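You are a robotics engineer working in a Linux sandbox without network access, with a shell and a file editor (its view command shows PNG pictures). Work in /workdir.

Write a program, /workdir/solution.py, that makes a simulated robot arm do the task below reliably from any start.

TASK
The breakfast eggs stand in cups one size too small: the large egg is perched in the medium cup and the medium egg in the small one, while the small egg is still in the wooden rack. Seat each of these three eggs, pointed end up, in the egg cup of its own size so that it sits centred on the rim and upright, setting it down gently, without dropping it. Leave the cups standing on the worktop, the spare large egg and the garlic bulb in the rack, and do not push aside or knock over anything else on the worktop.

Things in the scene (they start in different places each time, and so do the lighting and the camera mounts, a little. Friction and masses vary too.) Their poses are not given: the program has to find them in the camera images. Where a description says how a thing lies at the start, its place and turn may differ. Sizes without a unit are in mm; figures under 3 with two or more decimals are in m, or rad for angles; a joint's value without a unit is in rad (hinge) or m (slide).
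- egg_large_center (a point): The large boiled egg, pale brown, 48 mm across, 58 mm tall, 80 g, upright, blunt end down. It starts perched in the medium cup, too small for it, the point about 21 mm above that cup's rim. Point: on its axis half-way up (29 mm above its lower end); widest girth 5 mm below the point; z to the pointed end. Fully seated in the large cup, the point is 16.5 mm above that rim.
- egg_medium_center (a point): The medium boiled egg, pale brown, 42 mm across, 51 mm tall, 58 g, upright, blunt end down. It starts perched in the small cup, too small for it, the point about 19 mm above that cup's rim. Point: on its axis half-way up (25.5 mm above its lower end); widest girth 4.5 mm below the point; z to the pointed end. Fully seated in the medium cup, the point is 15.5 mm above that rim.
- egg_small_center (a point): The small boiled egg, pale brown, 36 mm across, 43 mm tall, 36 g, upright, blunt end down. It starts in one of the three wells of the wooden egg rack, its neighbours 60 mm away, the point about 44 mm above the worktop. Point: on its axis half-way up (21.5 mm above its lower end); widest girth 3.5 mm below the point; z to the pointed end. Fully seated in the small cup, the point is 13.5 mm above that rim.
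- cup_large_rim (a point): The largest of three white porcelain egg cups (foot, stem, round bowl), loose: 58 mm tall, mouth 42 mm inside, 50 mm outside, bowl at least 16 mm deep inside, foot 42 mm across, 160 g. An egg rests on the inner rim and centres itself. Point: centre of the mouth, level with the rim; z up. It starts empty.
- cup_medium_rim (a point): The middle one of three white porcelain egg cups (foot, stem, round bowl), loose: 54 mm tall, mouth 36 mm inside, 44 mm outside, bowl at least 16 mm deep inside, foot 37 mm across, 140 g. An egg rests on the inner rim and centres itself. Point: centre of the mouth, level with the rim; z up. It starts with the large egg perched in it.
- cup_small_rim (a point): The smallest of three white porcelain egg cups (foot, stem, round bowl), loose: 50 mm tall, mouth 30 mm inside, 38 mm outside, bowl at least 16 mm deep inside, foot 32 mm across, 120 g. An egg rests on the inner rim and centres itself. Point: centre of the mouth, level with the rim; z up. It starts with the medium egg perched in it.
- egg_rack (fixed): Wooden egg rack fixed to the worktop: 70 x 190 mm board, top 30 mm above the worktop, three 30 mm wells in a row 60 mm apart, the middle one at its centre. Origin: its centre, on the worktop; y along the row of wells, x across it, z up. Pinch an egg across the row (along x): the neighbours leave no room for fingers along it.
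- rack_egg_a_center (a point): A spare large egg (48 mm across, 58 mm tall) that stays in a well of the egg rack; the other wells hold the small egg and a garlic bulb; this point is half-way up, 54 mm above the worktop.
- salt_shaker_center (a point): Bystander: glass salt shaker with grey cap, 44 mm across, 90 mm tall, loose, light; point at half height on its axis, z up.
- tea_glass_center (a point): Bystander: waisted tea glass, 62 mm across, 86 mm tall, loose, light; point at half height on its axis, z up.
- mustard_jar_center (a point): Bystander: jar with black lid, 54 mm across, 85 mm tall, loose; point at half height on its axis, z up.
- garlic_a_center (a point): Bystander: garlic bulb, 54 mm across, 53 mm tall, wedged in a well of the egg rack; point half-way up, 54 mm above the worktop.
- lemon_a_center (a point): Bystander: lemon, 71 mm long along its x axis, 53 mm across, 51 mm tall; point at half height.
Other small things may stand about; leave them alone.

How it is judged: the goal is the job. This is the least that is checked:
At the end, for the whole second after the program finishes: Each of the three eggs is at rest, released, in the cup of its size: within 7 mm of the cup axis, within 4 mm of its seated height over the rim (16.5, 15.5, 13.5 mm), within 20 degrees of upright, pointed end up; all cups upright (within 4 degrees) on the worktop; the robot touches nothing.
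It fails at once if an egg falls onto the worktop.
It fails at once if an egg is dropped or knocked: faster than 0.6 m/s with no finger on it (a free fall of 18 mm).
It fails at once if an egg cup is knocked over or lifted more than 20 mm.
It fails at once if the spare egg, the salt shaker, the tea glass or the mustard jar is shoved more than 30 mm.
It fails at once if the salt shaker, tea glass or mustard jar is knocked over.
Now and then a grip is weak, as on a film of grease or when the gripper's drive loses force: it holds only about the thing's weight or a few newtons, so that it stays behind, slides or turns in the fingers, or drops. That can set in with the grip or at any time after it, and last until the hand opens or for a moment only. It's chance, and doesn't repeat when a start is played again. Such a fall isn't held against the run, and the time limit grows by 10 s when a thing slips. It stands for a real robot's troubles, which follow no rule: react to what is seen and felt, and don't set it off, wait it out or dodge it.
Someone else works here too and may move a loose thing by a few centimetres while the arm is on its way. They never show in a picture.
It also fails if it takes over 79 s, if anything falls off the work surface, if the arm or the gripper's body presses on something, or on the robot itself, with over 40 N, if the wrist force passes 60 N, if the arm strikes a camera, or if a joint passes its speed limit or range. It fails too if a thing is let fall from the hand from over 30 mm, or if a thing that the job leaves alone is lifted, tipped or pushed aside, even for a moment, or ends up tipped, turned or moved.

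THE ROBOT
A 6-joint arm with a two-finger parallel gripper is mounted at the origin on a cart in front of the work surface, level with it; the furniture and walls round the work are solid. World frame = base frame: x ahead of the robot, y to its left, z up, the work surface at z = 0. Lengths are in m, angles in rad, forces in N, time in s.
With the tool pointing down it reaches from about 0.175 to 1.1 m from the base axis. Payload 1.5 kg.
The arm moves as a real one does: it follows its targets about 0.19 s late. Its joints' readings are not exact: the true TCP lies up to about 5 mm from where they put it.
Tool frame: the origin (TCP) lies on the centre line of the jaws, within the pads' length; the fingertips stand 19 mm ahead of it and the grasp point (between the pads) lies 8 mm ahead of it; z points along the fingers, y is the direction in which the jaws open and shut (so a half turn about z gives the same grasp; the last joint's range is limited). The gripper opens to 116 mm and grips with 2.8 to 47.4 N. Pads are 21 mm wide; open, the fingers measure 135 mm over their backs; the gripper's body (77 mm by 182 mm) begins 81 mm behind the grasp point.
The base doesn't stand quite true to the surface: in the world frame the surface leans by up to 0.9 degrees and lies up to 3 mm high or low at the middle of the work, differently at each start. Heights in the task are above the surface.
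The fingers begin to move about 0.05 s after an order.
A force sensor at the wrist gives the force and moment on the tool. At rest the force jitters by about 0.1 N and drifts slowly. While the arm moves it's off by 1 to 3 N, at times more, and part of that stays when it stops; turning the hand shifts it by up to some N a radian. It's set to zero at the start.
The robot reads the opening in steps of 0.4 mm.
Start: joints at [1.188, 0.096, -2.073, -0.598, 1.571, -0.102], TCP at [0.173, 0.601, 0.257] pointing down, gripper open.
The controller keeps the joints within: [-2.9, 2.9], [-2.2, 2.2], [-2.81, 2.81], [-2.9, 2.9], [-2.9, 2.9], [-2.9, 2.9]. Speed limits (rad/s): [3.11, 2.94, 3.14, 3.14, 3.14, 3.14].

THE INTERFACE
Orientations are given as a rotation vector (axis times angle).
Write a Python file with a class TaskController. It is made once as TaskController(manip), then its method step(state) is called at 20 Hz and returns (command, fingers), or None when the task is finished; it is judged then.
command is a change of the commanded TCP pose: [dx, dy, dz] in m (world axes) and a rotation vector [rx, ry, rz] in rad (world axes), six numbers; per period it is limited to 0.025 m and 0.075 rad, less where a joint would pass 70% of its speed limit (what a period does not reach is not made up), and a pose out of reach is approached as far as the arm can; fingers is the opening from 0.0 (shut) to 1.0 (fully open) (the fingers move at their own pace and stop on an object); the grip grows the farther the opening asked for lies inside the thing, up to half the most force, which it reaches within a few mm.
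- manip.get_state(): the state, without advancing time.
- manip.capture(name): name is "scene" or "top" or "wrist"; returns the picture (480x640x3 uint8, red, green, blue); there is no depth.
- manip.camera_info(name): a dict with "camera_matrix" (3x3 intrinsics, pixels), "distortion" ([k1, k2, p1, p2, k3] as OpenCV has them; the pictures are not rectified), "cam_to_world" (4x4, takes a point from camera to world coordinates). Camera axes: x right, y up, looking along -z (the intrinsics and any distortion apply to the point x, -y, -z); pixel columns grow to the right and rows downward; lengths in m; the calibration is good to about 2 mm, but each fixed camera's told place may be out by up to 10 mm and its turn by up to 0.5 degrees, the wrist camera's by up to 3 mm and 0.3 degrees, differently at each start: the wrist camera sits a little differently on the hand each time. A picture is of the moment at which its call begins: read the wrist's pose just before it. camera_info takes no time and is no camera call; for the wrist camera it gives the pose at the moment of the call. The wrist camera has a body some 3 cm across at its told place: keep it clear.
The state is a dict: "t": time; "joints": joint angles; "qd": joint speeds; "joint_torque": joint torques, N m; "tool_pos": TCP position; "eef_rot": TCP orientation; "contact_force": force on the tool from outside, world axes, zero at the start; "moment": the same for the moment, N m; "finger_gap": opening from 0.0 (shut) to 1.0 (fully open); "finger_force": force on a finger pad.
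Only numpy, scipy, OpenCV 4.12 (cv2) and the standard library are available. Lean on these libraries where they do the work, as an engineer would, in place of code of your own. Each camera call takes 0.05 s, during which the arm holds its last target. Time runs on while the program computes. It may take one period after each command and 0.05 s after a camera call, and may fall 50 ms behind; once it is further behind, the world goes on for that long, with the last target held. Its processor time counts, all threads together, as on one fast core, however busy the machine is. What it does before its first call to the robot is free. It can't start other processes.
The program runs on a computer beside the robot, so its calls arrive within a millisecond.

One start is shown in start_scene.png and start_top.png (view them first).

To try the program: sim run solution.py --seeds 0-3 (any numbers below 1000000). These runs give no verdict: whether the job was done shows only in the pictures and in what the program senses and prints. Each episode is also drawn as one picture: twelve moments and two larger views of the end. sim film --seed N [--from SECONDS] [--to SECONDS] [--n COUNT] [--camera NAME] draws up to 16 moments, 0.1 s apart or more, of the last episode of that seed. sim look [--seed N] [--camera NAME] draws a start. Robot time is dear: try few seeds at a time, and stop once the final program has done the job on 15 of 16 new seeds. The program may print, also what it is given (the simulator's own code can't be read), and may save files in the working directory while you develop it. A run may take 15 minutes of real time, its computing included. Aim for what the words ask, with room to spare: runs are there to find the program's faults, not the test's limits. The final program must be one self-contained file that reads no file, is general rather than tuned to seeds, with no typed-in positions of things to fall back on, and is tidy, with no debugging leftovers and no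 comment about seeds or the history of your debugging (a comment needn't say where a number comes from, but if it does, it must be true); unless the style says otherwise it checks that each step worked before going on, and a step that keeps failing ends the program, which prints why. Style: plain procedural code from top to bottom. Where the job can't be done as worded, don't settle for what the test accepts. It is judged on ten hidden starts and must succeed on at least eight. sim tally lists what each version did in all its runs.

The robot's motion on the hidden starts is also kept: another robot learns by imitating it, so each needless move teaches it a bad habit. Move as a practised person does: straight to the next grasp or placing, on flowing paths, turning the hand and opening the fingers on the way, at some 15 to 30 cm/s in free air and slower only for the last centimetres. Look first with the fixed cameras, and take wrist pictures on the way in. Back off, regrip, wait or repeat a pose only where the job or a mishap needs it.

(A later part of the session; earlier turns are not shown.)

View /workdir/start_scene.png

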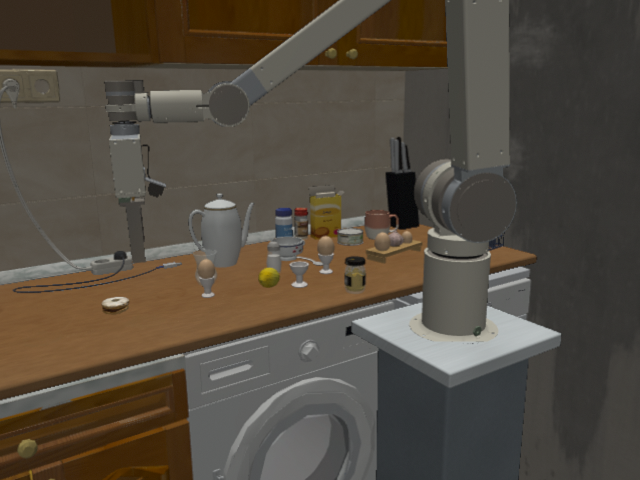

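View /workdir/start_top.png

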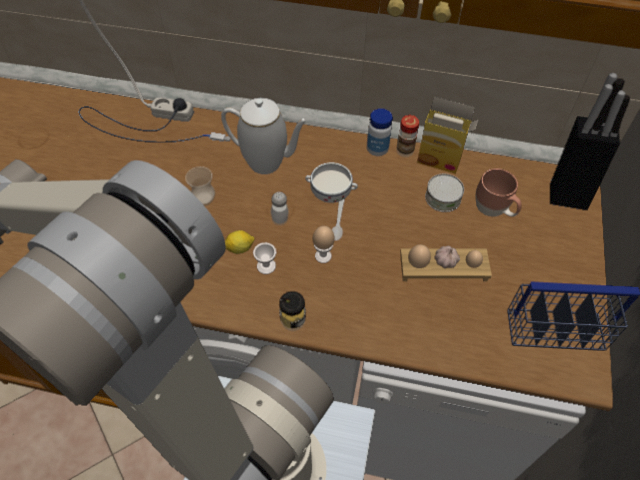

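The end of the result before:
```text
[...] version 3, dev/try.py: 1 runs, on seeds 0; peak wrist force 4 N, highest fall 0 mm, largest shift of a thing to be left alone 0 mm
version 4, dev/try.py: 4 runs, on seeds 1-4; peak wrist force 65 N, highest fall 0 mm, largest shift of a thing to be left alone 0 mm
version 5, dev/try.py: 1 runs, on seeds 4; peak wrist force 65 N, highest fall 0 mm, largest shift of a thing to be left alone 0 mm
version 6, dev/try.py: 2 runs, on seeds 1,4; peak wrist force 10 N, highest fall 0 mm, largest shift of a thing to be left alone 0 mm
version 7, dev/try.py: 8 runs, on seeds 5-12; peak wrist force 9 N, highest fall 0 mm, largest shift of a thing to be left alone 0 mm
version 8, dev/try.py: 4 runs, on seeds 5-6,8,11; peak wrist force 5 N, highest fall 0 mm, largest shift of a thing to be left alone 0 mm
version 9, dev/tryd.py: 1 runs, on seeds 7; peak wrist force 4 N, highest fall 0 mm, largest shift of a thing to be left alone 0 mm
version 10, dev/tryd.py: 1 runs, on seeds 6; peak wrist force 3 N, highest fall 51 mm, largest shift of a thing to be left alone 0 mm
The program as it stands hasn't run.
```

```bash
cd /workdir && cat -n solution.py | sed -n 900,1100p; cat dev/inject.py dev/logger.py
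```

```text
   900	
   901	def find_again(arm, world, name):
   902	    """After a mishap: looks for an egg, from where the hand is and then from higher up, until it is seen at rest."""
   903	    here = aimed(arm, PINCH)
   904	    tour = [here] + lookouts(world, here)
   905	    last, fixed_cameras_used, looks = None, False, 0
   906	    while tour:
   907	        angles = np.array([arm.angles[0], 0.0]) if tour[0][2] >= LOOKOUT else arm.angles
   908	        if (yield from steer(arm, tour[0], angles)) > 0.01 or not picture_due(arm):
   909	            continue
   910	        found = find_stray_egg(look(arm), world, name, 0.82)
   911	        if found and last and np.linalg.norm(found.centre - last.centre) < 0.003:
   912	            found.checked = apart(found.centre, sensed(arm, PINCH)) < 0.03
   913	            return found
   914	        last, looks = found, looks + 1
   915	        if not found and looks > 1:
   916	            if tour[0][2] >= LOOKOUT and not fixed_cameras_used:
   917	                hints = [find_stray_egg(look(arm, camera), world, name, 0.7) for camera in ("top", "scene")]
   918	                tour[1:1] = [at_height(hint.centre, LOOKOUT) for hint in hints if hint]
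   919	                fixed_cameras_used = True
   920	            tour, looks = tour[1:], 0
   921	    raise Failure(f"the {name} egg is not to be found")
   922	
   923	
   924	def seat_egg(arm, world, name):
   925	    """Picks an egg up and sets it in its cup, again if need be, until it is seen to sit upright."""
   926	    for _ in range(ATTEMPTS):
   927	        pinch = yield from approach(arm, world, name)
   928	        held = None if pinch is None else (yield from grip(arm, world, name, pinch))
   929	        seat = None
   930	        for _ in range(3 if held else 0):
   931	            seat = yield from carry(arm, world, name, held)
   932	            if seat is None or (yield from set_down(arm, name, held, seat)):
   933	                break
   934	            world.cups[name].checked = False
   935	        else:
   936	            if held:
   937	                raise Failure(f"the {name} egg does not go down into its cup")
   938	        if seat is not None:
   939	            axis = Rotation.from_rotvec(arm.state["eef_rot"]).apply(held.axis)
   940	            world.eggs[name] = new_belief(sensed(arm, held.centre), name, axis, measured=True, loose=True)
   941	        yield from let_go(arm, name)
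   942	
   943	        seated = None if seat is None else (yield from inspect(arm, world, name, seat))
   944	        if seated:
   945	            world.eggs[name] = seated
   946	            if lean_of(seated.axis) < UPRIGHT:
   947	                return
   948	            print(f"The {name} egg leans by {np.degrees(lean_of(seated.axis)):.0f} degrees in its cup.")
   949	        else:
   950	            world.eggs[name] = yield from find_again(arm, world, name)
   951	    raise Failure(f"the {name} egg is not seated after {ATTEMPTS} attempts")
   952	
   953	
   954	def job(arm):
   955	    try:
   956	        top, scene = look(arm, "top"), look(arm, "scene")
   957	        look(arm, "wrist")
   958	        world = survey(top, scene)
   959	        for name in EGGS:       # largest first: each egg frees the cup for the next
   960	            yield from seat_egg(arm, world, name)
   961	        above = at_height(aimed(arm, PINCH), CRUISE)
   962	        while (yield from steer(arm, above, arm.angles)) > 0.003:
   963	            pass
   964	        print("All three eggs are seated.")
   965	    except Failure as why:
   966	        print(f"Stopped: {why}.")
   967	
   968	
   969	class TaskController:
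   970	    def __init__(self, manip):
   971	        state = manip.get_state()
   972	        position = np.array(state["tool_pos"])
   973	        yaw = bearing(Rotation.from_rotvec(state["eef_rot"]).apply([1.0, 0.0, 0.0]))
   974	        self.arm = Record(manip=manip, state=state, position=position, angles=np.array([yaw, 0.0]), opening=MAX_GAP,
   975	                          velocity=np.zeros(3), rates=np.zeros(2), sag=np.zeros(3), trail=[(0.0, position)], clock=0.0,
   976	                          forces=[], mount=None, mount_match=-1.0, views=[], last_picture=0.0)
   977	        self.job = job(self.arm)
   978	
   979	    def step(self, state):
   980	        self.arm.state = state
   981	        self.arm.forces = self.arm.forces[-9:] + [state["contact_force"][2]]
   982	        return next(self.job, None)


_TC2=TaskController
class TaskController(_TC2):
    n=0;t0=None;last=''
    def step(s,st):
        r=_TC2.step(s,st)
        if r is None: return r
        held=st['finger_force']>10
        if held and not s.last: s.n+=1; s.tg=st['t']
        s.last=held
        if s.t0 is None and s.n==WHICH and st['t']-s.tg>DELAY: s.t0=st['t'];print('inject drop at',round(st['t'],2),st['tool_pos'].round(3))
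        if s.t0 is not None and st['t']-s.t0<.16: return r[0],r[1]+.07
        if s.t0 is not None and st['t']-s.t0<.5: return r
        return r


import pickle as _pickle, time as _time, os as _os, sys as _sys
_LOG={'pics':[],'steps':[],'calls':[]}
_now=[0];_dir=[''];_n_=[0]
def _spy(name):
    f=globals()[name]
    def g(*a,**k):
        r=f(*a,**k)
        _LOG['calls'].append((_now[0],name,[x for x in a if isinstance(x,(str,float))]+[x.radius for x in a if hasattr(x,'radius')],dict(vars(r)) if hasattr(r,'__dict__') else r));return r
    globals()[name]=g
for _n in ('fit_egg','find_cup','best_angles','inspect_'):
    if _n in globals(): _spy(_n)
class _M:
    def __init__(s,m): s.m=m
    def get_state(s): return s.m.get_state()
    def camera_info(s,c): s.i=s.m.camera_info(c); return s.i
    def capture(s,c):
        st=s.m.get_state(); im=s.m.capture(c); _pickle.dump((c,st,s.i,im),open('%s/p%04d.pkl'%(_dir[0],_n_[0]),'wb'));_n_[0]+=1; return im
_TC=TaskController
class TaskController(_TC):
    def __init__(s,m):
        s.key=int(m.camera_info('scene')['cam_to_world'][0,3]*-1e5); _TC.__init__(s,_M(m))
        _dir[0]='/workdir/data/r%d'%s.key;_os.makedirs(_dir[0],exist_ok=True);_n_[0]=0;print('log',s.key)
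        for f in _os.listdir(_dir[0]): _os.remove(_dir[0]+'/'+f)
        s.f=open(_dir[0]+'/log.pkl','wb',buffering=0)
    def step(s,st):
        _now[0]=st['t'];t=_time.process_time()
        try: r=_TC.step(s,st)
        except Exception:
            import traceback;traceback.print_exc(file=_sys.stdout);r=None
        g=s.job;names=[]
        while g is not None and g.gi_frame is not None: names.append(g.gi_code.co_name);g=g.gi_yieldfrom
        _LOG['steps'].append((st,s.arm.position.copy(),np.r_[s.arm.angles,s.arm.sag],r,'/'.join(names[2:3]),_time.process_time()-t))
        s.f.write(_pickle.dumps((_LOG['steps'],_LOG['calls'])));_LOG['steps']=[];_LOG['calls']=[]
        return r
```

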